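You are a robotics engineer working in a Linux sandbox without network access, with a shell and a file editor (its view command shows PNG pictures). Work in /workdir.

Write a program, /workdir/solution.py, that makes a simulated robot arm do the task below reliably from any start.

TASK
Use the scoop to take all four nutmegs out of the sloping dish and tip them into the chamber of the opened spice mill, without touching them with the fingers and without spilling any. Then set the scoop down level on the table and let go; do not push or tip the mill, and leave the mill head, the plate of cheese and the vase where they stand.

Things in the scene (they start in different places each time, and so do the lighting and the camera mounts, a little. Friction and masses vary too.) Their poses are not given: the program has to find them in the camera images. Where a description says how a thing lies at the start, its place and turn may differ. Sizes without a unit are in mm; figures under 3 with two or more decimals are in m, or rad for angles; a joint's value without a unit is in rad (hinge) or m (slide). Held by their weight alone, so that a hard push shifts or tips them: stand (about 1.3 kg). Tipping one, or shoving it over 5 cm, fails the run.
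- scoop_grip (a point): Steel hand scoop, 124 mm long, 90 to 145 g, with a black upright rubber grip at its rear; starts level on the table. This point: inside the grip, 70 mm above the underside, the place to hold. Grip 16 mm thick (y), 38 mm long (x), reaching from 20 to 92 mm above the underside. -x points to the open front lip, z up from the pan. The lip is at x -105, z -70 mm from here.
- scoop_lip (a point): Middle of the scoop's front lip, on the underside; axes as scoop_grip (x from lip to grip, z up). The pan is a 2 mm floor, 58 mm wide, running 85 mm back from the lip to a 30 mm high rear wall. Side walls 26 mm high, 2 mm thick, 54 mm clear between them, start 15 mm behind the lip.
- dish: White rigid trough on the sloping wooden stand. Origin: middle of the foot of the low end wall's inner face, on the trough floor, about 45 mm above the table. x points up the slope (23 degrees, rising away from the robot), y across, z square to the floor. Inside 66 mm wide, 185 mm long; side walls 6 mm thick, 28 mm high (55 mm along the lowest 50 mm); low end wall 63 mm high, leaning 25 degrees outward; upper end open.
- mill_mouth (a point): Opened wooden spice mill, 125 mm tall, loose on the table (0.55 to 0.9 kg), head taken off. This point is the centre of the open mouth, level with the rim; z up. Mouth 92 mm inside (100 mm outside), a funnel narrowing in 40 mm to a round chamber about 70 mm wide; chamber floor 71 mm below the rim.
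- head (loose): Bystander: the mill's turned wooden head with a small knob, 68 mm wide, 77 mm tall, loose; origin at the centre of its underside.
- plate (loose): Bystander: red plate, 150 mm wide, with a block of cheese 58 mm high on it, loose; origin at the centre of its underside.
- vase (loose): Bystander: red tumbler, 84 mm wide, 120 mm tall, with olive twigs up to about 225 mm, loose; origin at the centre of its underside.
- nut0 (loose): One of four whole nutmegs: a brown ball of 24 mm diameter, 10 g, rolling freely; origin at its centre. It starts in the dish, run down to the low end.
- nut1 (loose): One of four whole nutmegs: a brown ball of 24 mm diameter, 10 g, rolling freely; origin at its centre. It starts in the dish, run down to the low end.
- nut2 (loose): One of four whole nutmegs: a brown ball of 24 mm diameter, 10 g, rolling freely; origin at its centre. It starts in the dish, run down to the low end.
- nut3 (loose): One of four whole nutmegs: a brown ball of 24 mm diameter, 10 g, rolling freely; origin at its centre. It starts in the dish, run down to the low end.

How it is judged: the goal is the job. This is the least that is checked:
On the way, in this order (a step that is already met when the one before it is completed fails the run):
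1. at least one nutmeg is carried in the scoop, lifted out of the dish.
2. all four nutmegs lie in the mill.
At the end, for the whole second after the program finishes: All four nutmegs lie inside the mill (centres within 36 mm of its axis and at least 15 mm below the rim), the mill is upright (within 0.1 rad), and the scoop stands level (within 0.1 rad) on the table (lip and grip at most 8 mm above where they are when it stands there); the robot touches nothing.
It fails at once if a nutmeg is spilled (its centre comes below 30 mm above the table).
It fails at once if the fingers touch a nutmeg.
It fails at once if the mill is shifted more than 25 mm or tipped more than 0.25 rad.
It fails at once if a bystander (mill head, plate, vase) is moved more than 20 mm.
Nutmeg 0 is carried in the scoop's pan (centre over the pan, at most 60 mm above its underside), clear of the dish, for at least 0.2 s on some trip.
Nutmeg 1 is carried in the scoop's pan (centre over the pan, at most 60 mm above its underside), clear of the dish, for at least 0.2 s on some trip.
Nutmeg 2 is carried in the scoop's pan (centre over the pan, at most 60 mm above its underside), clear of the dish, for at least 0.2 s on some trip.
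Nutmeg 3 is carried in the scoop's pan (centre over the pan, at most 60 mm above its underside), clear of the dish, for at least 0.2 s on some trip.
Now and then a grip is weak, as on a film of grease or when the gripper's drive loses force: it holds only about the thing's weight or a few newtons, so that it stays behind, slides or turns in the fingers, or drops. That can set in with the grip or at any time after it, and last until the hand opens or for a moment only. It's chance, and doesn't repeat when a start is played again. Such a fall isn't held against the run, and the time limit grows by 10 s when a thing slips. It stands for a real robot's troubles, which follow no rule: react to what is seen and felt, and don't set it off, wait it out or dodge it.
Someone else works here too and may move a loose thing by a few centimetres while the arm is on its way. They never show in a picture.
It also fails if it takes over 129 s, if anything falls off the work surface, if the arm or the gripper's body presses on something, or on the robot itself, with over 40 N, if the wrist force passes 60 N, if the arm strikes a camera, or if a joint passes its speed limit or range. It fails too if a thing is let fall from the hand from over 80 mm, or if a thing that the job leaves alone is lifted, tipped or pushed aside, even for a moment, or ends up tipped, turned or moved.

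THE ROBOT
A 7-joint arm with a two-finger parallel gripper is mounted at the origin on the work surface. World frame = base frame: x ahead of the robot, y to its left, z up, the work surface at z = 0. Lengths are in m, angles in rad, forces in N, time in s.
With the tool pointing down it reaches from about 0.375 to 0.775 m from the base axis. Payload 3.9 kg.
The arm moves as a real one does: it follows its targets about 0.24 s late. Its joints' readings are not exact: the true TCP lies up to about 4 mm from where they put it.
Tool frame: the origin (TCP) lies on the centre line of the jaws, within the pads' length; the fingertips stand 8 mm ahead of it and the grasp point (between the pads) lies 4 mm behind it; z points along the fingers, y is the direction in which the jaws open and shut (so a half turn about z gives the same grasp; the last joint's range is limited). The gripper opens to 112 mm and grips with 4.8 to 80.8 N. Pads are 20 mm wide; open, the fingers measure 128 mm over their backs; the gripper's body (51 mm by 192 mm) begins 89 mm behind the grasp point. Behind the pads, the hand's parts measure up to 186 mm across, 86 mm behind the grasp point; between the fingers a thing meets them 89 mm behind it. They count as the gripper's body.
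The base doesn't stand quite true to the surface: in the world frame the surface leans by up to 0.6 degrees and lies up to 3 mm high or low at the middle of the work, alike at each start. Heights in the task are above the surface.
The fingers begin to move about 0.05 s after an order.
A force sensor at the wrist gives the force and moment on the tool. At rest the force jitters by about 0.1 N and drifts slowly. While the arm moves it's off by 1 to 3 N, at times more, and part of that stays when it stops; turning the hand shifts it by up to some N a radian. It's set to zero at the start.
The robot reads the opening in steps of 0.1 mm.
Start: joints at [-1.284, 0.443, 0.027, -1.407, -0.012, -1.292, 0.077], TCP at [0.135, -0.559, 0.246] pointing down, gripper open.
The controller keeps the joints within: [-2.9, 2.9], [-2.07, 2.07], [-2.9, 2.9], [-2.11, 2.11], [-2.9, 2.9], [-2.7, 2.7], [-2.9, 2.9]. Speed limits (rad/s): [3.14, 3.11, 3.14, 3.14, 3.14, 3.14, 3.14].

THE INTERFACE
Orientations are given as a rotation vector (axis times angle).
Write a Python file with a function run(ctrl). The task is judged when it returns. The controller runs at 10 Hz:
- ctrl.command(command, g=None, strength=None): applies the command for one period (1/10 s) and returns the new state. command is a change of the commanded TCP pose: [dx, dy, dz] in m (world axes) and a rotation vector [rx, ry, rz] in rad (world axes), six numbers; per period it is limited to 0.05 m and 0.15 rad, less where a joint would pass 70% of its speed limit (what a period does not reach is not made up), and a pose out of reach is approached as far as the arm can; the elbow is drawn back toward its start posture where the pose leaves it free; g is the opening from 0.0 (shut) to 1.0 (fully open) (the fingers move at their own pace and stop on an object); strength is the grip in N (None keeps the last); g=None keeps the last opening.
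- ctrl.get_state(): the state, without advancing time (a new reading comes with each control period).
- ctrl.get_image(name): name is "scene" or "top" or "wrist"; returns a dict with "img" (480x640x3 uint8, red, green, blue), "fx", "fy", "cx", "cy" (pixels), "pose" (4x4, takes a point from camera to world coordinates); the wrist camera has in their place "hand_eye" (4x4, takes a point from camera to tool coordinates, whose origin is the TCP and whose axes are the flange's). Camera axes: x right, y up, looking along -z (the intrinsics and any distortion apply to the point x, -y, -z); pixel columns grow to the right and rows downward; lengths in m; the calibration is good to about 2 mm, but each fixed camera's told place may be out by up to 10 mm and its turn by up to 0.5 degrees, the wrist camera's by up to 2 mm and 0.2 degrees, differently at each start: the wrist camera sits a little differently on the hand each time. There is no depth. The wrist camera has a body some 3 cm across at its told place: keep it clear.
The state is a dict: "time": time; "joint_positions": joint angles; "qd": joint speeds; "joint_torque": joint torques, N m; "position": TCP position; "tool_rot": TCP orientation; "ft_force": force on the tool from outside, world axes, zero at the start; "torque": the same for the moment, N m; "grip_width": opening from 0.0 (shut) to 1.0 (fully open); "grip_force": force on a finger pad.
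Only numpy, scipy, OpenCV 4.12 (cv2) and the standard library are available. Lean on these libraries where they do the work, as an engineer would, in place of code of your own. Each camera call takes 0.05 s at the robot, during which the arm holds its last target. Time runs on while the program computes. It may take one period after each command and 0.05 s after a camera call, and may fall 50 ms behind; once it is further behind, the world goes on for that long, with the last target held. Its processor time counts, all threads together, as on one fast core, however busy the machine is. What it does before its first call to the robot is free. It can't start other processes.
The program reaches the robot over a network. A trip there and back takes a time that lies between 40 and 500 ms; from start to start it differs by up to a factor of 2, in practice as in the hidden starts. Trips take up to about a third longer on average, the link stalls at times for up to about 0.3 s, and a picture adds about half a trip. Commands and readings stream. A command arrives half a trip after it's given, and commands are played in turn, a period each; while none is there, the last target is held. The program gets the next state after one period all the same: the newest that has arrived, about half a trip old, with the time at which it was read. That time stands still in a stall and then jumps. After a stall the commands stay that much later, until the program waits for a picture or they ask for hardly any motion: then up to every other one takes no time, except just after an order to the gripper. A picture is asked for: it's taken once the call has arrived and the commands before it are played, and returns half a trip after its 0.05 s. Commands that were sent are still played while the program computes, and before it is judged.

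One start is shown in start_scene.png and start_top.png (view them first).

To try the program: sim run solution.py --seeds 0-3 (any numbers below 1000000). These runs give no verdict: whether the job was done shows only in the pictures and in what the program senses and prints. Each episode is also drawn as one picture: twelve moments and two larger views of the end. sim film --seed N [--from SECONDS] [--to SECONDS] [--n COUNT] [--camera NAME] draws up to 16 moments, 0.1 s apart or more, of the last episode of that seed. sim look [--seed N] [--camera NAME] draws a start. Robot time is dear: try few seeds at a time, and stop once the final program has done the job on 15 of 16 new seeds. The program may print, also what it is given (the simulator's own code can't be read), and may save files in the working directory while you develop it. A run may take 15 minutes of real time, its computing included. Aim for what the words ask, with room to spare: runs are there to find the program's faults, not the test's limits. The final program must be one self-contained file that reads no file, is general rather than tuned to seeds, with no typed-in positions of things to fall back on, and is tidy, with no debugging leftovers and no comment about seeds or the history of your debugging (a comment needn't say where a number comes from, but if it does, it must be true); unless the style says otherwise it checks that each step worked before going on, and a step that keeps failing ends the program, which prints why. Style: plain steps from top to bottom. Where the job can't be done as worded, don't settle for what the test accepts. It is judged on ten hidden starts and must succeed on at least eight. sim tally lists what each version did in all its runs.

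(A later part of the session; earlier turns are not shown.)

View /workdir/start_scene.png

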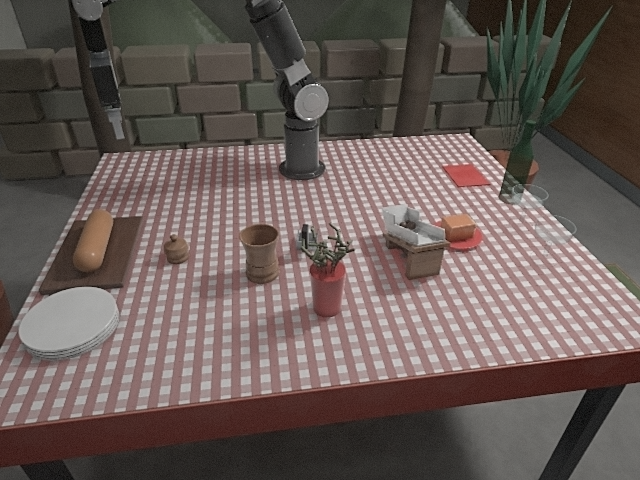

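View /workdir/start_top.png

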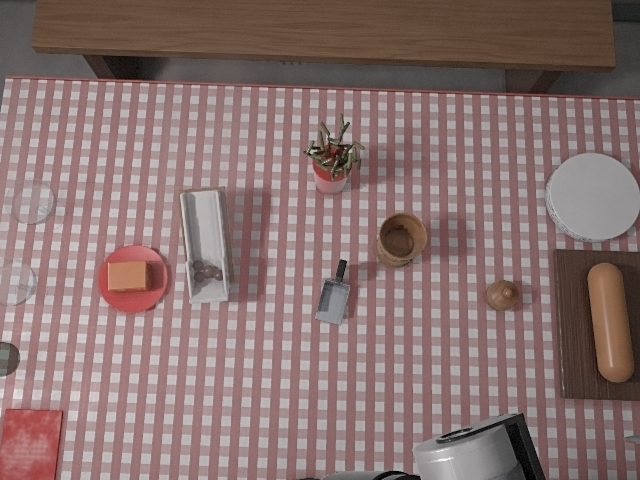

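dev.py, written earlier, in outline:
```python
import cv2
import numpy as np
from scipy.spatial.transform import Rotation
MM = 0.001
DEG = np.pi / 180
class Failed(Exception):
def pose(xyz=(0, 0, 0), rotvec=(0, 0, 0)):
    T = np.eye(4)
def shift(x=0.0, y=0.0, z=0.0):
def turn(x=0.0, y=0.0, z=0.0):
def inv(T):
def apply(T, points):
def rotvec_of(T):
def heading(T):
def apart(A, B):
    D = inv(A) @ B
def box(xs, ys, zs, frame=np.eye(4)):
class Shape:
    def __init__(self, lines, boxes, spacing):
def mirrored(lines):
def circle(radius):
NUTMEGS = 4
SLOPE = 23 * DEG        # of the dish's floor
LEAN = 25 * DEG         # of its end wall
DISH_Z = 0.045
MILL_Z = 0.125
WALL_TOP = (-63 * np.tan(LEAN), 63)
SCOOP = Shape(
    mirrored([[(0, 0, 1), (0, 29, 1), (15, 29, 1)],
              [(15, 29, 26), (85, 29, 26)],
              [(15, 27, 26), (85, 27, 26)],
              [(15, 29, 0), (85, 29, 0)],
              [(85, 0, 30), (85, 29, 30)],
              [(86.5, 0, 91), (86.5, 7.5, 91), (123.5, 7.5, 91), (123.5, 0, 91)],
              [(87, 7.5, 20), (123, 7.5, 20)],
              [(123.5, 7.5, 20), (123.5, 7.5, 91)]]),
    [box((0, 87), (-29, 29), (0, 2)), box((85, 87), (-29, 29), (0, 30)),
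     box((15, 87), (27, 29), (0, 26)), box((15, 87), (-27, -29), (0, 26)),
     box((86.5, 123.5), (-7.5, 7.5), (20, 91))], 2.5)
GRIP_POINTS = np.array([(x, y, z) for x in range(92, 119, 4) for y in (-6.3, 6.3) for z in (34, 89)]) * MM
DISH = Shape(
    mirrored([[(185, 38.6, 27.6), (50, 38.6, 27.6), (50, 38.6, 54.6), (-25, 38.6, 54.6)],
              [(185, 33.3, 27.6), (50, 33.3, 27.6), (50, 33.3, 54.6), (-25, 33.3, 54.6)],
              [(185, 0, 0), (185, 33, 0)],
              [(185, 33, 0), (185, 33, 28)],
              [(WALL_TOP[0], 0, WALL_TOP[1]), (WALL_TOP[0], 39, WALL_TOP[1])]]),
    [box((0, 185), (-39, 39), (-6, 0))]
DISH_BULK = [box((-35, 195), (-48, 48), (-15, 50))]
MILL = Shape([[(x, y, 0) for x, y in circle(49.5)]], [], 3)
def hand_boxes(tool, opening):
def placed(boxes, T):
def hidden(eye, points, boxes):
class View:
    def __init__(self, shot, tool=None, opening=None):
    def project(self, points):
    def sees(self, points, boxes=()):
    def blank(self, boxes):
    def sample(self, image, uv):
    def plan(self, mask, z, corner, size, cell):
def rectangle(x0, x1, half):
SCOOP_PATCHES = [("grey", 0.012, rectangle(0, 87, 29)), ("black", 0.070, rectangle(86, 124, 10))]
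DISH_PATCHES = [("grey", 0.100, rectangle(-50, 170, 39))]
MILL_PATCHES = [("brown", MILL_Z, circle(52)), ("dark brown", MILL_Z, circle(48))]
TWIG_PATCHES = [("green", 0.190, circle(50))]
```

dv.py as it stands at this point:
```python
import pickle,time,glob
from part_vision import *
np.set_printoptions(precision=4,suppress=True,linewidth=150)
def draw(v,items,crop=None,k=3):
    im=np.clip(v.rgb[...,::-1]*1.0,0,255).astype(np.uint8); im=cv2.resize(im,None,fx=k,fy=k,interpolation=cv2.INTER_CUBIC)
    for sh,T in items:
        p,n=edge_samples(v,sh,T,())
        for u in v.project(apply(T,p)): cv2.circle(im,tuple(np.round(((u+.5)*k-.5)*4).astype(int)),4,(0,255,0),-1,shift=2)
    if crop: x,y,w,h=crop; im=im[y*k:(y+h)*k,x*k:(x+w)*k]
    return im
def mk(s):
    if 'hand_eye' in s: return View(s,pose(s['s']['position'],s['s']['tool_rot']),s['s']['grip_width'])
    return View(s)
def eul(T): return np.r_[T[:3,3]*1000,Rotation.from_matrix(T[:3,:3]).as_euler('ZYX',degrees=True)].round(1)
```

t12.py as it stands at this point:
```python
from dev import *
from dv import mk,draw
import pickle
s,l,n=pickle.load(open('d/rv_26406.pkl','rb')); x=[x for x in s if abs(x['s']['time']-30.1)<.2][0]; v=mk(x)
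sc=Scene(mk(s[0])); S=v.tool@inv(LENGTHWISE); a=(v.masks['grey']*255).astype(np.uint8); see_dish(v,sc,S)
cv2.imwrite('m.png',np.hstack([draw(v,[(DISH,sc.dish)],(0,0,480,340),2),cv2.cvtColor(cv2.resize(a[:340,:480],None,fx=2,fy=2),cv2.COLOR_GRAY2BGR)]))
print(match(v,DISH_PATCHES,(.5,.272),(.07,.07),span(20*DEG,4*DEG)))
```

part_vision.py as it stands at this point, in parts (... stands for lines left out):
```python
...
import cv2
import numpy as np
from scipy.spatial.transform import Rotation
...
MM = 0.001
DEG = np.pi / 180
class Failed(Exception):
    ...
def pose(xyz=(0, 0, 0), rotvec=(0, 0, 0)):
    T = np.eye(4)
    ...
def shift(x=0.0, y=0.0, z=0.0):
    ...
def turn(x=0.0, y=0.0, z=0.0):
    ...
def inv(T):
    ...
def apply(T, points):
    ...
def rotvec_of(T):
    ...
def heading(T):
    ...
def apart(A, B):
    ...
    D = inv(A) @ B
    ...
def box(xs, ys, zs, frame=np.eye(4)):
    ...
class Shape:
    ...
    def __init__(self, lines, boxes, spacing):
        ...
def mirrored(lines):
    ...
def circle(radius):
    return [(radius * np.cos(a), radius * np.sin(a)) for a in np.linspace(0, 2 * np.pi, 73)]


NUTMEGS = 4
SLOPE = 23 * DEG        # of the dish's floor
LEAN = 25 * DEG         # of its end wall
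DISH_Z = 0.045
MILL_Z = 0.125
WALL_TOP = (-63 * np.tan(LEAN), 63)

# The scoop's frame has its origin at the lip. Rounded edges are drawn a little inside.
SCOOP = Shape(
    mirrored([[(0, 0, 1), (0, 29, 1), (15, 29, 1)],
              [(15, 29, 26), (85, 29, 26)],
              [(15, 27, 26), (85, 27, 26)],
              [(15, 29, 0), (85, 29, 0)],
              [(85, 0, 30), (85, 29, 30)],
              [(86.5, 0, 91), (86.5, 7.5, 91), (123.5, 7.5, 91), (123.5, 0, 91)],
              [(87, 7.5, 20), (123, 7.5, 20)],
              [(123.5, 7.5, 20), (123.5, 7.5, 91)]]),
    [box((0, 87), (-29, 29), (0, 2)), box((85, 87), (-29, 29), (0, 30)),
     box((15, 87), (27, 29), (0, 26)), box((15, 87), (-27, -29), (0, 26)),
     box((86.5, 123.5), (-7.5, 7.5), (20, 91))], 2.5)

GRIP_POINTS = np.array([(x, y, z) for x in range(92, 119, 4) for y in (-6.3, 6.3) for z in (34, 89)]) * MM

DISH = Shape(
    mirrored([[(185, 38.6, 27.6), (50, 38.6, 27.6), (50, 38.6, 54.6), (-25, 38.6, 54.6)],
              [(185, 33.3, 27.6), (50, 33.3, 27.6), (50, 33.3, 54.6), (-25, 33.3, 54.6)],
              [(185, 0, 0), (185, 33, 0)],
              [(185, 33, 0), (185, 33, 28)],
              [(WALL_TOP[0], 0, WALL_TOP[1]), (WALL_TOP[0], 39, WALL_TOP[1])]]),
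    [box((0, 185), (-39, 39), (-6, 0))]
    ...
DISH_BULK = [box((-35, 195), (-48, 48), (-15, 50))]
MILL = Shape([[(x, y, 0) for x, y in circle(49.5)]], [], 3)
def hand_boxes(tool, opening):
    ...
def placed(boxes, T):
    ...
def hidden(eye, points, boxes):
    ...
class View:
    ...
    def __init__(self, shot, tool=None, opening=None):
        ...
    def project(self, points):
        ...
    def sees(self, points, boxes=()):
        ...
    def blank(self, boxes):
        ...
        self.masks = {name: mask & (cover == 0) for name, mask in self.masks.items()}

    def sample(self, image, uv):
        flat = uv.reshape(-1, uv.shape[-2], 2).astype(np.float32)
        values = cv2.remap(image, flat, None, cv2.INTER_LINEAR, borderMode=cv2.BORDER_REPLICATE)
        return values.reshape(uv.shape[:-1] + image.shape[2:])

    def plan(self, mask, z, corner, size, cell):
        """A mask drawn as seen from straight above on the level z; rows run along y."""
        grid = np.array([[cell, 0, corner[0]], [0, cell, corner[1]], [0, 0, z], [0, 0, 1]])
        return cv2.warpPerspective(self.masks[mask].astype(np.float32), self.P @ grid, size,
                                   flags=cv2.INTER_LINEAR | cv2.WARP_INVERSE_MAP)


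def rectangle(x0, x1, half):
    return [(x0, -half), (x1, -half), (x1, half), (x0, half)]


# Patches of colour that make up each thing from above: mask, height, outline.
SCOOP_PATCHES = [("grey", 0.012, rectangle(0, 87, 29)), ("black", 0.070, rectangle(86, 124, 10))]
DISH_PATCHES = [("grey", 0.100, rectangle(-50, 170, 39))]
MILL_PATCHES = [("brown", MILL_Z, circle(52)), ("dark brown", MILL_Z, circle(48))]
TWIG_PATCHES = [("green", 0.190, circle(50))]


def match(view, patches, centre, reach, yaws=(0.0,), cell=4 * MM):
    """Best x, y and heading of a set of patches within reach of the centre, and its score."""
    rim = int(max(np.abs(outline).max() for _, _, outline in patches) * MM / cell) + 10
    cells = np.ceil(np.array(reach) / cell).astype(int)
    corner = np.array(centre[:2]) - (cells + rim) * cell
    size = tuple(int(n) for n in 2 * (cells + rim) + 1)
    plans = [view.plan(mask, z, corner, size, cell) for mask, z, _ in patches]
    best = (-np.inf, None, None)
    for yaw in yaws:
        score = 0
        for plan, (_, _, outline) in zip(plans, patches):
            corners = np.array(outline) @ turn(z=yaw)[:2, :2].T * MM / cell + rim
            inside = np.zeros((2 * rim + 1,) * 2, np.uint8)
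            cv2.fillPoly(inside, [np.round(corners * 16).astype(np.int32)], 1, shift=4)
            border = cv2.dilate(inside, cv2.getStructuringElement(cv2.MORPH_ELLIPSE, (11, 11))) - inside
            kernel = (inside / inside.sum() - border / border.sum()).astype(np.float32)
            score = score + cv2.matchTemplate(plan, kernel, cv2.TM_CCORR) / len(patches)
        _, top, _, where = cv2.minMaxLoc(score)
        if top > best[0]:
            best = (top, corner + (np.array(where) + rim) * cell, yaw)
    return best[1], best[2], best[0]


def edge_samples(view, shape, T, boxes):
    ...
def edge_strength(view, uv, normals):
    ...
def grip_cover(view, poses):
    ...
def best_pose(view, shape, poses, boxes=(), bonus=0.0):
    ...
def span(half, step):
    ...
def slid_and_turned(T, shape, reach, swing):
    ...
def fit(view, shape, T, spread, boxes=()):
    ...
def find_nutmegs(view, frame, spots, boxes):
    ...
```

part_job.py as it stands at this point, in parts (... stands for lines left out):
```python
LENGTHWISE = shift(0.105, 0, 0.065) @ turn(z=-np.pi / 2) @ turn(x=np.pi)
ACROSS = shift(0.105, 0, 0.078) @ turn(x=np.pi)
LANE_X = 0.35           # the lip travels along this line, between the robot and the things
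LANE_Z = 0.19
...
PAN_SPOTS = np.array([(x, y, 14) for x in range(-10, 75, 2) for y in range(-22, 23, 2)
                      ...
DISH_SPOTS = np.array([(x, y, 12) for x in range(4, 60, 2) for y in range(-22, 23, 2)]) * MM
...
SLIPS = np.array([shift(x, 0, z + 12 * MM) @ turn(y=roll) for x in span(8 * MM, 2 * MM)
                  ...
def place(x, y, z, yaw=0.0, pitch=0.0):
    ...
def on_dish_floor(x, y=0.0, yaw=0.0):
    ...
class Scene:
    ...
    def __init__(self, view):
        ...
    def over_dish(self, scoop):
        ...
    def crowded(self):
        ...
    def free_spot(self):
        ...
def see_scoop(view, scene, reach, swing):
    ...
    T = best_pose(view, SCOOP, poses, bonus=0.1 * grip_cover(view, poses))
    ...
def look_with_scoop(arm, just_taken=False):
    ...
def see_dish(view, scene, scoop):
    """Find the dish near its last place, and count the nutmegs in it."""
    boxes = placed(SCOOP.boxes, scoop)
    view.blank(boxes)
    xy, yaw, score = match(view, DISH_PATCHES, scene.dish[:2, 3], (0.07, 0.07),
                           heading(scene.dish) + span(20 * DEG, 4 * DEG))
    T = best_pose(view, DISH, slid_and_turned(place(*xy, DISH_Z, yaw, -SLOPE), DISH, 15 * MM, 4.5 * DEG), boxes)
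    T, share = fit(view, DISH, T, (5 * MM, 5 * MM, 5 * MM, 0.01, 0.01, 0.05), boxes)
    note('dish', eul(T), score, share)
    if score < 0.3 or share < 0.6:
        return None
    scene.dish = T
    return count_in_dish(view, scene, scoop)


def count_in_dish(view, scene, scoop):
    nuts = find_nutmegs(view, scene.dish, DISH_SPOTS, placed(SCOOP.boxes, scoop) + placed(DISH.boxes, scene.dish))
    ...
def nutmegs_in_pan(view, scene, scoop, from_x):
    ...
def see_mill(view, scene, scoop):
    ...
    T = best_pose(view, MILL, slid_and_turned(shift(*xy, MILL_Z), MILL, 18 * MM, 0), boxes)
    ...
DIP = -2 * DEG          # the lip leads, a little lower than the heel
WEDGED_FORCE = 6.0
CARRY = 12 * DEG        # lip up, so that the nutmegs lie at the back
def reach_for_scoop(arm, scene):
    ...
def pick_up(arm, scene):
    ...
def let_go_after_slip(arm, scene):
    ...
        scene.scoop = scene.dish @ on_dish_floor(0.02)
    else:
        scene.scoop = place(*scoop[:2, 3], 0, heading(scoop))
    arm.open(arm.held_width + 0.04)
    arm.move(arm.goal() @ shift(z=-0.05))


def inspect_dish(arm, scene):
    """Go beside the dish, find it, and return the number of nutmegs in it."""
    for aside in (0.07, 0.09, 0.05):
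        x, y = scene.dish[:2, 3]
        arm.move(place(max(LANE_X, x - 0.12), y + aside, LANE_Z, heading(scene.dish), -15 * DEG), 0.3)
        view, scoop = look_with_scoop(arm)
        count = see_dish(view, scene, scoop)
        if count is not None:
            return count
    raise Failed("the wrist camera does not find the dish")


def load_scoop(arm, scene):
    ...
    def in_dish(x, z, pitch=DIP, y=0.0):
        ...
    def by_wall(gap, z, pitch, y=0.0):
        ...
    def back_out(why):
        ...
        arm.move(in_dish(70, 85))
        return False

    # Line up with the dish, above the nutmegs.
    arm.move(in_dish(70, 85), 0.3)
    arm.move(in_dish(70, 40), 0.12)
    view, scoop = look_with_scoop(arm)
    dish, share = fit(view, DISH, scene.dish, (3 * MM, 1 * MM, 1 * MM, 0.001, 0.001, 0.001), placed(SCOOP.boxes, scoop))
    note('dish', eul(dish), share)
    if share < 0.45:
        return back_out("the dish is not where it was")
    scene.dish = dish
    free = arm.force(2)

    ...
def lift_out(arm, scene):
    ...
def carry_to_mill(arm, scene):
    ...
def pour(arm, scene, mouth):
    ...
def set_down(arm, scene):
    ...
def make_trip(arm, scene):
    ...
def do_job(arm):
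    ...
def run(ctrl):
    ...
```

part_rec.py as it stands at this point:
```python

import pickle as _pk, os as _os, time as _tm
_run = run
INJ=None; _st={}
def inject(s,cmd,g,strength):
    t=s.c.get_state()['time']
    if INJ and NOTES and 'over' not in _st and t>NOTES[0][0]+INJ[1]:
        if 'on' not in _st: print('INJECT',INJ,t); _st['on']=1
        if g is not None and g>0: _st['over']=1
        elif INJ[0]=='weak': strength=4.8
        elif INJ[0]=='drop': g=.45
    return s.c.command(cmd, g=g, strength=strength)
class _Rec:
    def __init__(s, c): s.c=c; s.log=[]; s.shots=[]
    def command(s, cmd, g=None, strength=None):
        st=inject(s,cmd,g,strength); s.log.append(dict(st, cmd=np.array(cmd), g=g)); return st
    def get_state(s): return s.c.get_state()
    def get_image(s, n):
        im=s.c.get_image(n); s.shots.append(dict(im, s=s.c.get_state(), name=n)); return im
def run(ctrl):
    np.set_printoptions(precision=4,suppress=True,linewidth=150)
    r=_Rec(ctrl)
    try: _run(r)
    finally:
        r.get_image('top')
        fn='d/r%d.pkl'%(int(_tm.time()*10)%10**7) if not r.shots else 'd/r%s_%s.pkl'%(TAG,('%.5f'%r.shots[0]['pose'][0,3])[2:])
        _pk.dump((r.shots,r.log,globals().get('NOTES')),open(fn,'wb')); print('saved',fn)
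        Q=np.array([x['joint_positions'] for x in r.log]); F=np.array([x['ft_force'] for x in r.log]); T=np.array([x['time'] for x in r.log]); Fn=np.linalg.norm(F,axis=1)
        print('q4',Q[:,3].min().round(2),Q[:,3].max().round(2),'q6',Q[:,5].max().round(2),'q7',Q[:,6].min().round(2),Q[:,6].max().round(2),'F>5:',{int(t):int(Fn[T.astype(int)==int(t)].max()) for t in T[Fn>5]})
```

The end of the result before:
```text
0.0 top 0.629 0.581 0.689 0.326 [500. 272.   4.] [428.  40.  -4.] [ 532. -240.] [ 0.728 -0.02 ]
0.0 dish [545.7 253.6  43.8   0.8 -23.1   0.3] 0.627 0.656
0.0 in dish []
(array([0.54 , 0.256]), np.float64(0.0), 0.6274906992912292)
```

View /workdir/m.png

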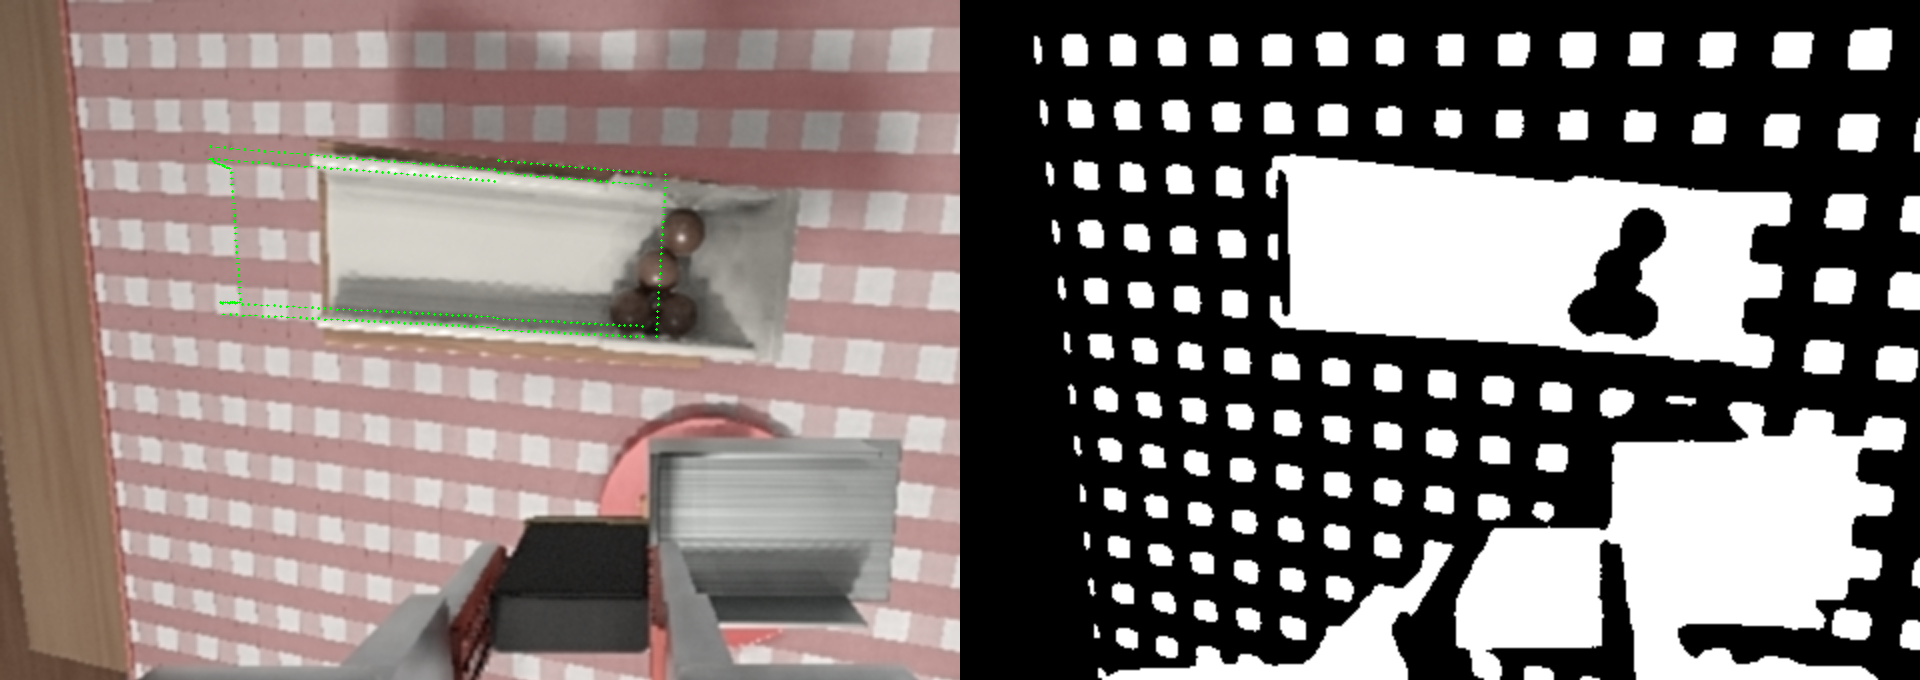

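```bash
cd /workdir; python3 - <<'E'
def rep(a,b):
    global s
    assert s.count(a)==1,a
    s=s.replace(a,b)
s=open('part_vision.py').read()
rep('''    def plan(self, mask, z, corner, size, cell):
        """A mask drawn as seen from straight above on the level z; rows run along y."""
        grid = np.array([[cell, 0, corner[0]], [0, cell, corner[1]], [0, 0, z], [0, 0, 1]])''','''    def plan(self, mask, corner, rise, size, cell):
        """A mask as seen from straight above, on a plane through the corner that rises along x."""
        grid = np.array([[cell, 0, corner[0]], [0, cell, corner[1]], [rise * cell, 0, corner[2]], [0, 0, 1]])''')
rep("yaws=(0.0,), cell=4 * MM):","yaws=(0.0,), rise=0.0):")
rep('''and its score."""
    rim =''','''and its score."""
    cell = 4 * MM
    rim =''')
rep("plans = [view.plan(mask, z, corner, size, cell) for mask, z, _ in patches]","plans = [view.plan(mask, (*corner, z + rise * (corner[0] - centre[0])), rise, size, cell) for mask, z, _ in patches]")
rep("rectangle(-50, 170, 39))]","rectangle(-52, 165, 39))]\nDISH_RISE = 0.2         # of the line from the top of its end wall to its upper end")
open('part_vision.py','w').write(s)
s=open('part_job.py').read()
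rep("heading(scene.dish) + span(20 * DEG, 4 * DEG))","heading(scene.dish) + span(20 * DEG, 4 * DEG), DISH_RISE)")
rep("if score < 0.3 or share < 0.6:\n        return None","if score < 0.3 or share < 0.75:\n        return None")
rep('''def inspect_dish(arm, scene):
    """Go beside the dish, find it, and return the number of nutmegs in it."""
    for aside in (0.07, 0.09, 0.05):''','''def inspect_dish(arm, scene):
    """Go beside the dish, find it, and return the number of nutmegs in it."""
    for aside in (0.07, 0.10, 0.085):''')
rep('''        if count is not None:
            return count
    raise Failed("the wrist camera does not find the dish")''','''        if count:
            return count
    if count is None:
        raise Failed("the wrist camera does not find the dish")
    return 0''')
open('part_job.py','w').write(s)
E
sh mk.sh; cat > t12.py <<'E'
import dev
from dev import *
from dv import mk,draw
import pickle,glob
rng=np.random.default_rng(0); last={}
dev.note=lambda *a: last.__setitem__(a[0],a[1:])
for f in sorted(glob.glob('d/r[vabo]*.pkl')+['d/s15a.pkl']):
    s,l,n=pickle.load(open(f,'rb')); sc=Scene(mk(s[0])); D0=sc.dish
    for x in s[1:]:
        if x['name']!='wrist': continue
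        v=mk(x); S=v.tool@inv(LENGTHWISE)
        if abs(eul(S)[4]+15)<1 and abs(S[2,3]-.19)<.01:
            r=[]
            for k in range(6):
                sc.dish=shift(*rng.uniform(-.03,.03,2)*(k>0))@D0; v=mk(x); c=see_dish(v,sc,S); r.append(np.r_[last['dish'][0][[0,1,2,3]],last['dish'][2],-1 if c is None else c])
            r=np.array(r); v=mk(x); v.blank(placed(SCOOP.boxes,S)); m=match(v,DISH_PATCHES,D0[:2,3],(.07,.07),span(20*DEG,4*DEG),DISH_RISE)
            print(f,r[0].round(2),np.ptp(r,axis=0).round(2),(m[0]*1000-r[0,:2]).round())
E
python3 t12.py
```

```text
d/ra_26887.pkl [480.3  181.7   46.5   -7.7    0.91   4.  ] [4.6  0.6  2.   0.   0.04 0.  ] [-4.  2.]
d/ra_26887.pkl [478.3  183.2   46.4   -7.6    0.93   4.  ] [0.2  0.   0.3  0.   0.01 0.  ] [-6.  1.]
d/rb_28249.pkl [ 484.5  -217.8    47.7     0.6     0.97    4.  ] [0.1  0.1  0.   0.1  0.01 0.  ] [-5.  2.]
d/rold_26668.pkl [530.   172.4   48.2   -8.5    0.92   4.  ] [0.  0.1 0.1 0.  0.  0. ] [-6. -0.]
d/rv_26406.pkl [482.9  259.1   46.8   -0.3    0.86   4.  ] [0.8  0.1  1.2  0.1  0.01 0.  ] [1. 1.]
d/rv_26437.pkl [425.2  217.2   46.4    2.2    0.93   4.  ] [0.1  0.3  0.1  0.1  0.01 0.  ] [-5.  3.]
d/rv_26668.pkl [529.7  173.1   48.8   -8.4    0.92   4.  ] [5.1  0.7  1.5  0.   0.08 0.  ] [-6. -1.]
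d/rv_26823.pkl [399.8  165.4   45.4   -4.2    0.88   4.  ] [0.1  0.2  0.2  0.1  0.01 0.  ] [-4.  7.]
d/rv_26999.pkl [ 450.8  -221.7    45.2     1.      0.89    4.  ] [4.7  0.1  1.4  0.1  0.01 0.  ] [1. 2.]
d/rv_27650.pkl [ 442.3 -267.7   46.8    5.8    0.9    4. ] [0.1  0.3  0.   0.   0.01 0.  ] [-6. -4.]
d/rv_28435.pkl [506.8  199.4   47.4   -8.7    0.97   4.  ] [6.1  0.8  1.4  0.1  0.09 0.  ] [-7.  1.]
d/rv_28957.pkl [462.4  262.6   46.3   -7.1    0.88   4.  ] [4.7  0.6  1.8  0.   0.01 0.  ] [-2.  1.]
d/s15a.pkl [529.8  172.7   48.6   -8.4    0.93   4.  ] [0.   0.   0.1  0.   0.01 0.  ] [-6. -1.]
d/s15a.pkl [524.8  173.9   48.3   -8.4    0.82   1.  ] [5.   0.8  1.1  0.   0.09 0.  ] [-1. -2.]
d/s15a.pkl [529.7  173.1   49.6   -8.4    0.89   0.  ] [5.   0.7  2.2  0.   0.08 0.  ] [-6. -1.]
```

```bash
cd /workdir; python3 - <<'E'
def rep(a,b):
    global s
    assert s.count(a)==1,a
    s=s.replace(a,b)
s=open('part_vision.py').read()
rep('''              [(WALL_TOP[0], 0, WALL_TOP[1]), (WALL_TOP[0], 39, WALL_TOP[1])]]),
    [box((0, 185), (-39, 39), (-6, 0))]''','''              [(-29.4, 0, 63), (-29.4, 39, 63)],
              [(-34.5, 0, 60.6), (-34.5, 39, 60.6)]]),
    [box((0, 185), (-39, 39), (-6, 0)), box((-5.6, 0), (-39, 39), (0, 69.5), turn(y=-LEAN))]''')
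rep("WALL_TOP = (-63 * np.tan(LEAN), 63)\n","")
open('part_vision.py','w').write(s)
E
sh mk.sh; python3 t12.py; cat > t13.py <<'E'
from dev import *
from dv import mk,draw
import pickle
o=[]
for f in ('d/rv_26999.pkl','d/rv_28435.pkl','d/rv_28957.pkl'):
    s,l,n=pickle.load(open(f,'rb')); sc=Scene(mk(s[0]))
    for x in s[1:-1]:
        v=mk(x); S=v.tool@inv(LENGTHWISE)
        if abs(eul(S)[4]+15)<1 and abs(S[2,3]-.19)<.01:
            see_dish(v,sc,S); o.append(draw(mk(x),[(DISH,sc.dish)],(120,75,290,115),6))
cv2.imwrite('m.png',np.vstack(o))
E
python3 t13.py
```

View /workdir/m.png

```text
d/ra_26887.pkl [480.  181.7  46.7  -7.6   0.9   4. ] [0.  0.  0.1 0.1 0.  0. ] [-4.  2.]
d/ra_26887.pkl [478.   183.2   46.7   -7.6    0.91   4.  ] [0.   0.1  0.1  0.   0.01 0.  ] [-6.  1.]
d/rb_28249.pkl [ 484.3  -217.7    47.9     0.6     0.97    4.  ] [0.   0.   0.1  0.   0.01 0.  ] [-4.  2.]
d/rold_26668.pkl [529.7  172.4   48.4   -8.5    0.93   4.  ] [0.1  0.   0.   0.   0.01 0.  ] [-6. -0.]
d/rv_26406.pkl [486.8  259.1   48.2   -0.4    0.85   4.  ] [0.1  0.   0.   0.1  0.01 0.  ] [-3.  1.]
d/rv_26437.pkl [423.8  216.9   47.8    2.2    0.87   4.  ] [0.   0.4  0.1  0.1  0.01 0.  ] [-4.  3.]
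d/rv_26668.pkl [529.4  173.1   49.1   -8.4    0.93   4.  ] [0.1  0.   0.2  0.   0.01 0.  ] [-5. -1.]
d/rv_26823.pkl [399.1  165.4   46.3   -4.2    0.83   4.  ] [0.   0.1  0.1  0.1  0.01 0.  ] [-3.  7.]
d/rv_26999.pkl [ 454.9  -221.6    47.      0.9     0.89    4.  ] [0.1  0.   0.   0.   0.01 0.  ] [-3.  2.]
d/rv_27650.pkl [ 442.1 -267.8   47.1    5.8    0.9    4. ] [0.   0.3  0.   0.1  0.01 0.  ] [-6. -4.]
d/rv_28435.pkl [506.6  199.5   47.5   -8.7    0.92   4.  ] [0.1  0.4  0.2  0.1  0.01 0.  ] [-7.  0.]
d/rv_28957.pkl [461.9  262.6   46.6   -7.1    0.89   4.  ] [0.   0.   0.1  0.   0.01 0.  ] [-2.  1.]
d/s15a.pkl [529.4  172.7   48.8   -8.4    0.93   4.  ] [0.1 0.  0.3 0.  0.  0. ] [-5. -1.]
d/s15a.pkl [529.6 173.2  49.1  -8.4   0.9   1. ] [0.1  0.   0.2  0.   0.01 0.  ] [-6. -1.]
d/s15a.pkl [529.5  173.1   49.8   -8.4    0.89   0.  ] [0.2 0.  0.3 0.  0.  0. ] [-6. -1.]
0.0 top 0.733 0.626 0.73 0.259 [ 464. -216.    0.] [440. -44.  16.] [516. 204.] [0.72 0.  ]
0.0 dish [ 454.9 -221.6   47.     0.9  -23.3    0.3] 0.621 0.89
0.0 in dish [[10, 20], [32, 20], [20, 0], [8, -20]]
0.0 top 0.711 0.592 0.707 0.212 [504. 184.  -4.] [464. -16.   8.] [ 584. -252.] [ 0.716 -0.072]
0.0 dish [506.6 199.5  47.5  -8.7 -23.    0.3] 0.642 0.92
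0.0 in dish [[8, 20], [18, 2], [8, -20], [30, 20]]
0.0 top 0.729 0.548 0.738 0.258 [452. 264.  -4.] [400.  12.  28.] [ 516. -196.] [0.676 0.04 ]
0.0 dish [461.9 262.6  46.6  -7.1 -23.2   0.2] 0.704 0.89
0.0 in dish [[10, 20], [20, 0], [32, 20], [10, -20]]
```

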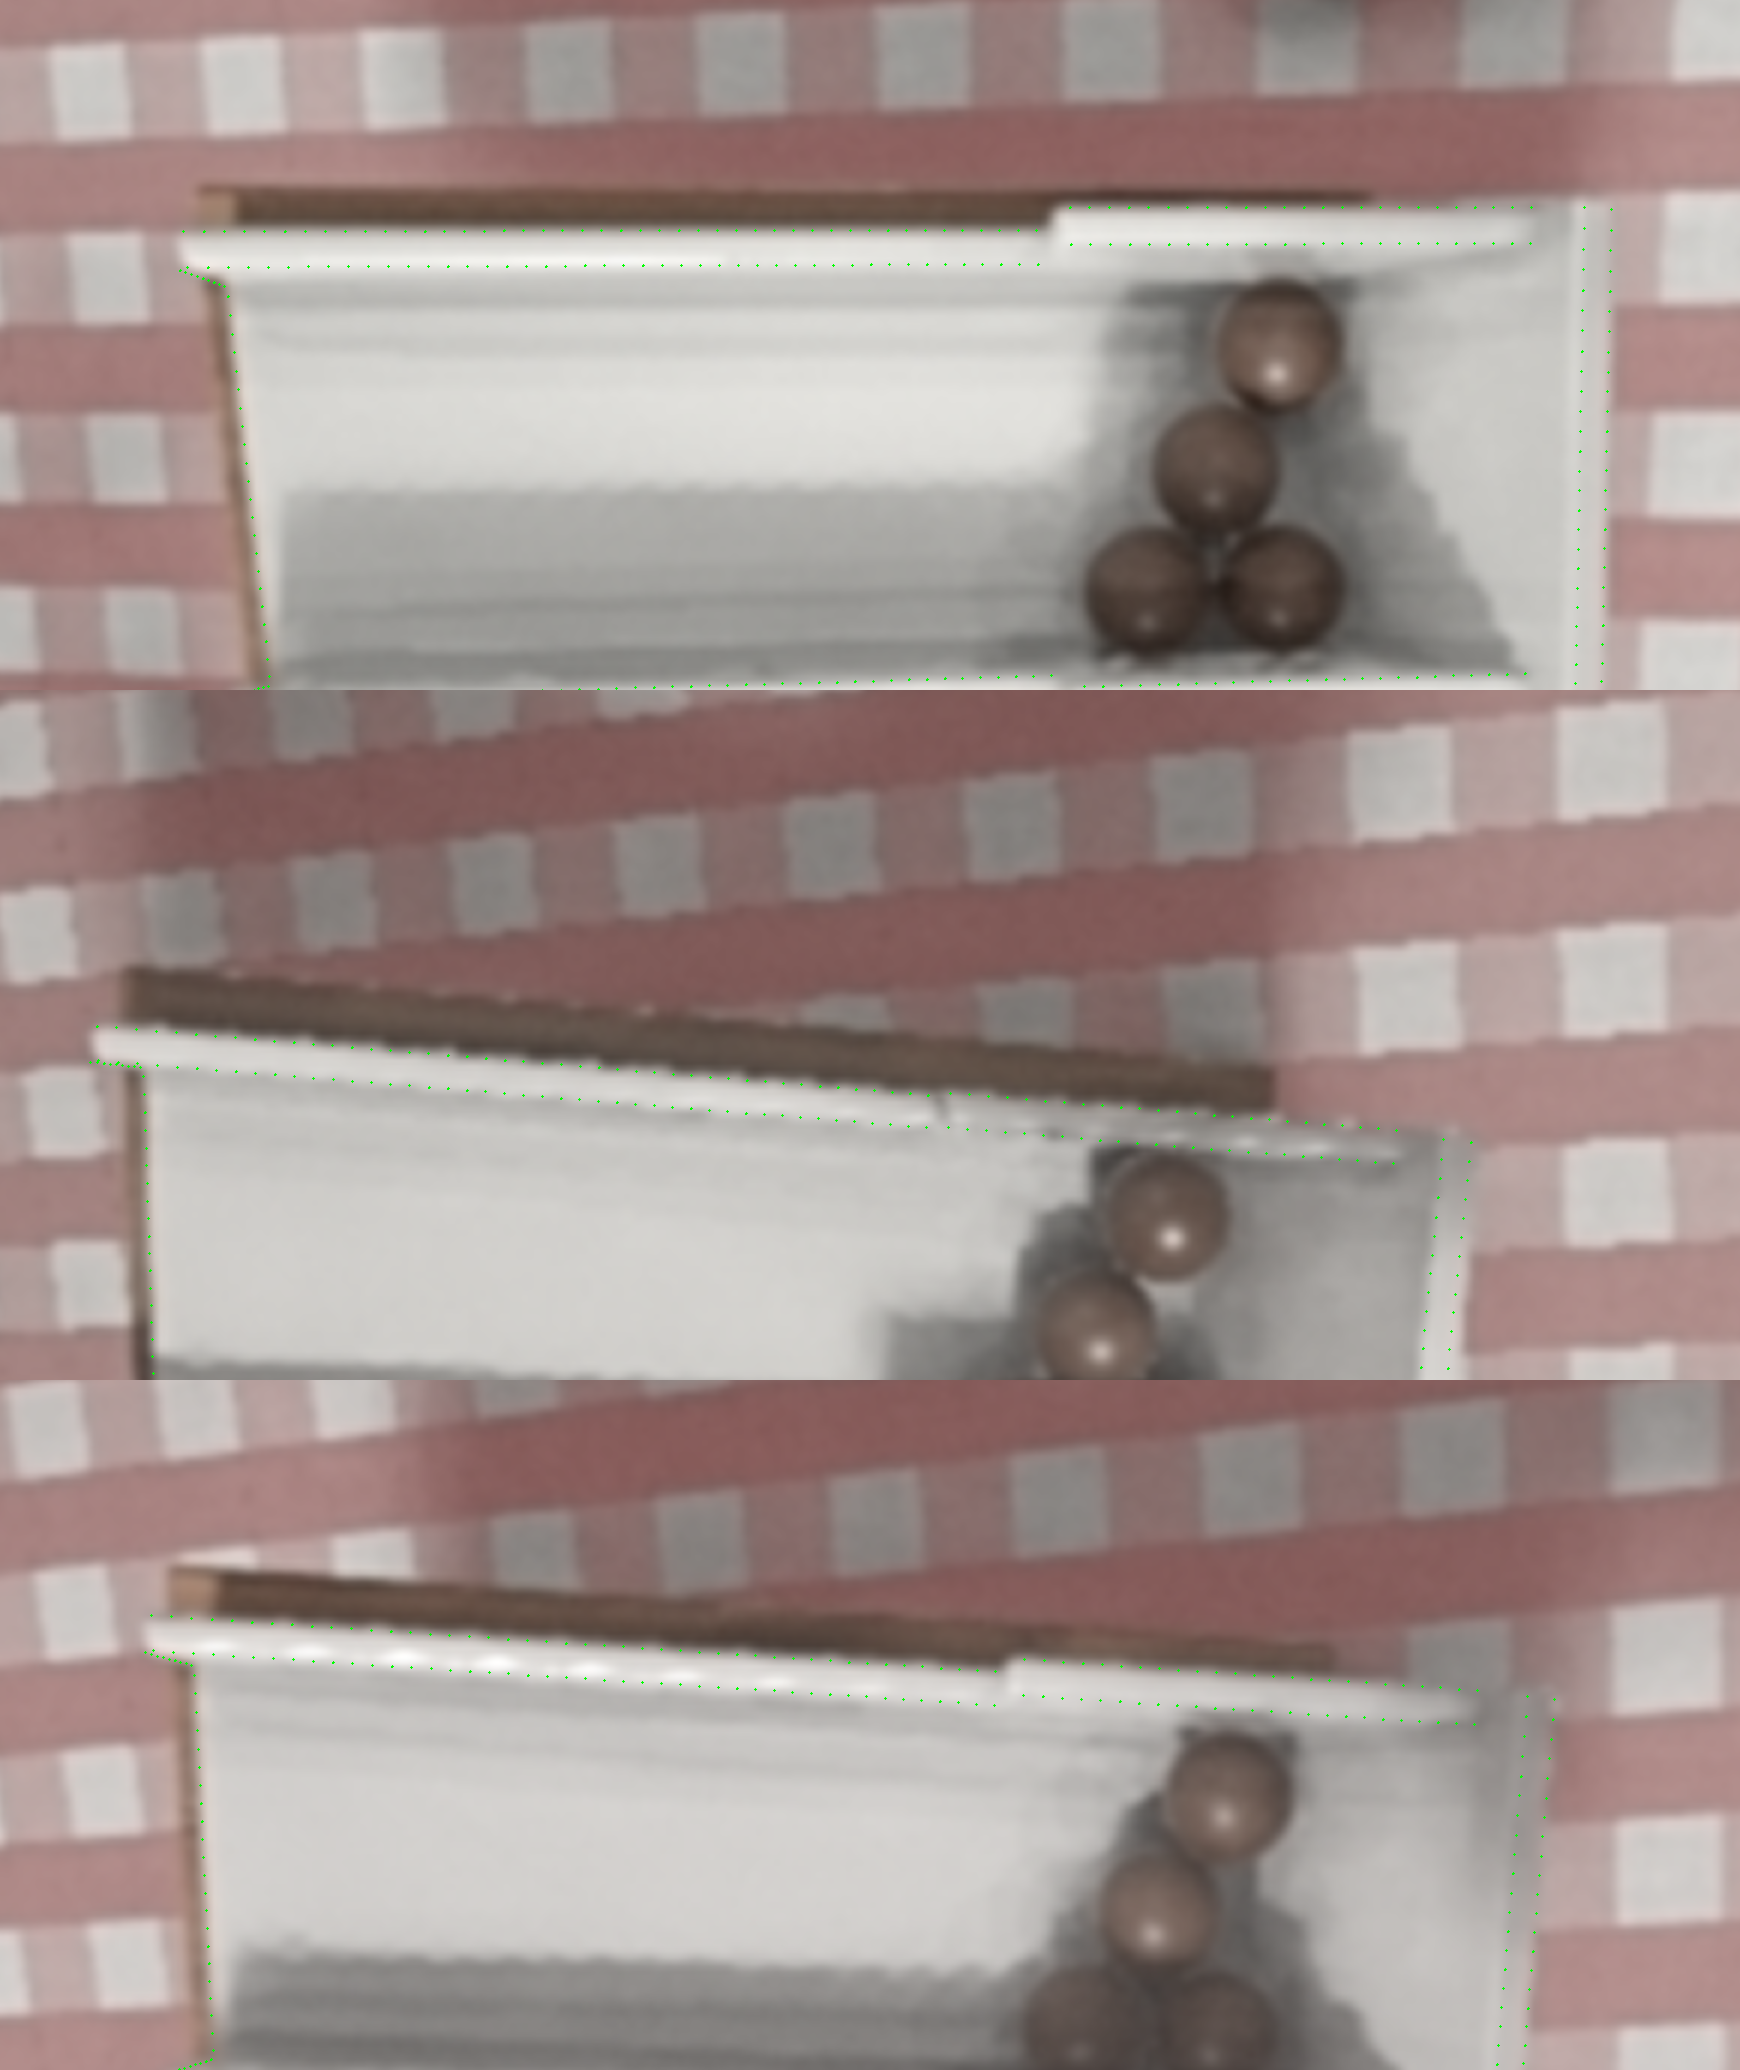

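```bash
cd /workdir; sed -i 's/scene.dish, (3 \* MM, 1 \* MM, 1 \* MM, 0.001/scene.dish, (1.5 * MM, 1 * MM, 1 * MM, 0.001/' part_job.py
python3 - <<'E'
s=open('/workdir/part_rec.py').read()
a=s.index('def inject'); b=s.index('class _Rec')
s=s[:a]+'''def inject(s,cmd,g,strength):
    t=s.c.get_state()['time']
    if INJ and ARM is not None:
        if 't0' not in _st and (ARM.carry_on if INJ[2]=='lift' else ARM.held is not None and ARM.held_width>.03): _st['t0']=t
        if 't0' in _st and 'over' not in _st and t>_st['t0']+INJ[1]:
            n=_st['n']=_st.get('n',0)+1
            if n==1: print('INJECT',INJ,t)
            if g is not None and g>0: _st['over']=1
            elif INJ[0]=='weak': strength=4.8
            elif INJ[0]=='drop': g=.37 if n<4 else 0.
    return s.c.command(cmd, g=g, strength=strength)
'''+s[b:]
open('/workdir/part_rec.py','w').write(s)
E
sh mk.sh
var(){ sed "s/^INJ=None/INJ=$2/; s/^TAG=.v./TAG='$1'/" dev.py > dev_$1.py; }
var a "('drop',3.2,'grasp')"; var b "('drop',0.3,'lift')"
sim run dev_a.py --seeds 1,104 > oa.txt; sim run dev_b.py --seeds 103 > ob.txt; cat oa.txt ob.txt | grep -v '[0-9] hand \[\|twigs' | cut -c1-150
```

```text
seed 1: ran (23.27 s, 0.58 s of it while the program computed)
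  peaks (forces smoothed over 0.04 s; joint_speed as a share of its limit): {'wrist_N': 2.08, 'joint_speed': 0.31}
  printed:
    0.0 top 0.739 0.601 0.732 0.256 [ 464. -228.    4.] [372.   0.  16.] [500. 264.] [0.716 0.052]
    3.6 scoop [385.3 -23.   -0.   21.6  -0.    0. ] 0.705 0.847 0.9620536
    5.9 scoop [383.4 -24.1  -0.   21.4  -0.    0. ] 0.691 0.746 1.0
    8.5 closed 0.037 59.989
    INJECT ('drop', 3.2, 'grasp') 11.7333
    12.2 s: the grip lost its force
    15.9 scoop [395.   -8.2  -0.   12.5   0.    0. ] 0.449 0.365 0.99720985
    17.2 scoop [389.1   8.6  -0.   -0.3   0.    0. ] 0.461 0.347 0.88239396
    18.6 scoop [395.   -6.5  -0.   11.1   0.    0. ] 0.463 0.352 1.0
    20.0 scoop [396.6  -8.   -0.   12.8   0.    0. ] 0.457 0.377 1.0
    21.3 scoop [396.5  -7.7  -0.   12.5   0.    0. ] 0.453 0.372 1.0
    stopped: the scoop is not to be found upright and at rest
    saved d/ra_25412.pkl
    q4 -1.92 -1.41 q6 -0.75 q7 0.08 1.5 F>5: {}
seed 104: ran (22.66 s, 0.52 s of it while the program computed)
  peaks (forces smoothed over 0.04 s; joint_speed as a share of its limit): {'wrist_N': 1.91, 'joint_speed': 0.31}
  printed:
    0.0 top 0.729 0.548 0.738 0.258 [452. 264.  -4.] [400.  12.  28.] [ 516. -196.] [0.676 0.04 ]
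    3.4 scoop [415.    6.1  -0.   31.   -0.    0. ] 0.504 0.758 0.47879463
    5.6 scoop [413.6   5.4  -0.   30.8  -0.    0. ] 0.602 0.793 0.75
    8.1 closed 0.037 59.988
    INJECT ('drop', 3.2, 'grasp') 11.4167
    11.8 s: the grip lost its force
    15.2 scoop [406.4  75.1  -0.   73.5  -0.   -0. ] 0.544 0.272 0.9921875
    16.6 scoop [406.6  75.8   0.   73.5  -0.   -0. ] 0.538 0.294 0.9050293
    18.0 scoop [419.8  71.5  -0.   79.5  -0.   -0. ] 0.537 0.348 0.8995536
    19.4 scoop [405.5  75.1  -0.   72.6  -0.   -0. ] 0.545 0.287 0.9603446
    20.7 scoop [404.7  75.9  -0.   72.3  -0.   -0. ] 0.544 0.28 0.97321427
    stopped: the scoop is not to be found upright and at rest
    saved d/ra_28957.pkl
    q4 -1.88 -1.41 q6 -0.79 q7 0.08 1.89 F>5: {}
seed 1 drawn, picture: /workdir/pics/film_21_1.png
seed 104 drawn, picture: /workdir/pics/film_21_104.png
2 run
seed 103: ran (72.22 s, 0.94 s of it while the program computed)
  peaks (forces smoothed over 0.04 s; joint_speed as a share of its limit): {'wrist_N': 21.21, 'joint_speed': 0.41}; upsets: ['scoop was moved 18 mm a
  printed:
    0.0 top 0.701 0.641 0.695 0.222 [ 448. -244.    4.] [364. 104. -12.] [564. 212.] [0.66 0.  ]
    3.7 scoop [364.1  88.5  -0.  -13.6   0.    0. ] 0.657 0.873 0.70626396
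    6.0 scoop [362.3  68.8  -0.  -13.5   0.   -0. ] 0.712 0.853 0.75
    7.4 scoop [364.   67.7  -0.  -14.   -0.   -0. ] 0.654 0.797 0.7639509
    10.1 closed 0.037 59.999
    15.1 dish [ 441.6 -267.9   46.9    5.7  -23.2    0.1] 0.634 0.903
    15.1 in dish [[32, 20], [8, 20], [8, -22], [20, 0]]
    18.0 hand search [-1.   3.   0.4  0.1 -0.   1.1] 0.662 1.0
    18.0 dish [ 440.9 -269.    46.5    5.7  -23.2    0.1] 0.592
    23.4 floor [-0.  -2.8]
    30.9 load [ 0.5 -0.1 -0.7]
    30.9 pan [[-10, 2], [46, -2], [6, -16], [-4, 22]]
    34.3 wall [-21.1  -0.5  44.5  -0.   27.   -0.1]
    35.6 load [ 0.1 -0.  -0.5]
    35.6 pan [[-10, 2], [-4, 22], [70, -8], [8, -16]]
    43.5 wall [-21.6  -0.4  45.4   0.   27.5  -0.1]
    INJECT ('drop', 0.3, 'lift') 44.15
    the grip lost its force; carrying on
    47.0 hand search [  0.5   1.7 -15.    0.1   0.    0.1] 0.641 1.0
    47.0 pan [[74, -8], [32, -4], [52, -14], [74, 12]]
    47.0 in dish []
    50.8 hand search [  0.8   3.9 -29.9  -0.    0.   -3.3] 0.52 0.828125
    50.8 mill [566.9 200.  124.9] 0.776 0.875
    53.9 hand search [  0.1   1.1 -15.2   0.1  -0.   -0.1] 0.622 0.8512835
    53.9 mill [566.8 198.2 124.9] 0.414 0.98
    58.7 hand search [  1.5   4.1 -27.5   0.1  -0.   -1.9] 0.687 0.95870537
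    58.7 pan []
    65.0 hand search [  1.4   4.3 -29.5  -0.    0.   -2.6] 0.706 0.91852677
    67.4 table [332.5 -37.    5.8   0.   -0.2  -0.2]
    70.2 scoop [330.4 -34.5   0.    0.2  -0.    0. ] 0.585 0.78 0.5859375
    done: the dish is empty and the scoop stands on the table
    saved d/rb_27650.pkl
    q4 -1.97 -0.88 q6 -0.63 q7 0.08 2.13 F>5: {23: 14, 44: 5, 66: 20, 67: 20}
seed 103 drawn, picture: /workdir/pics/film_22_103.png
1 run
```

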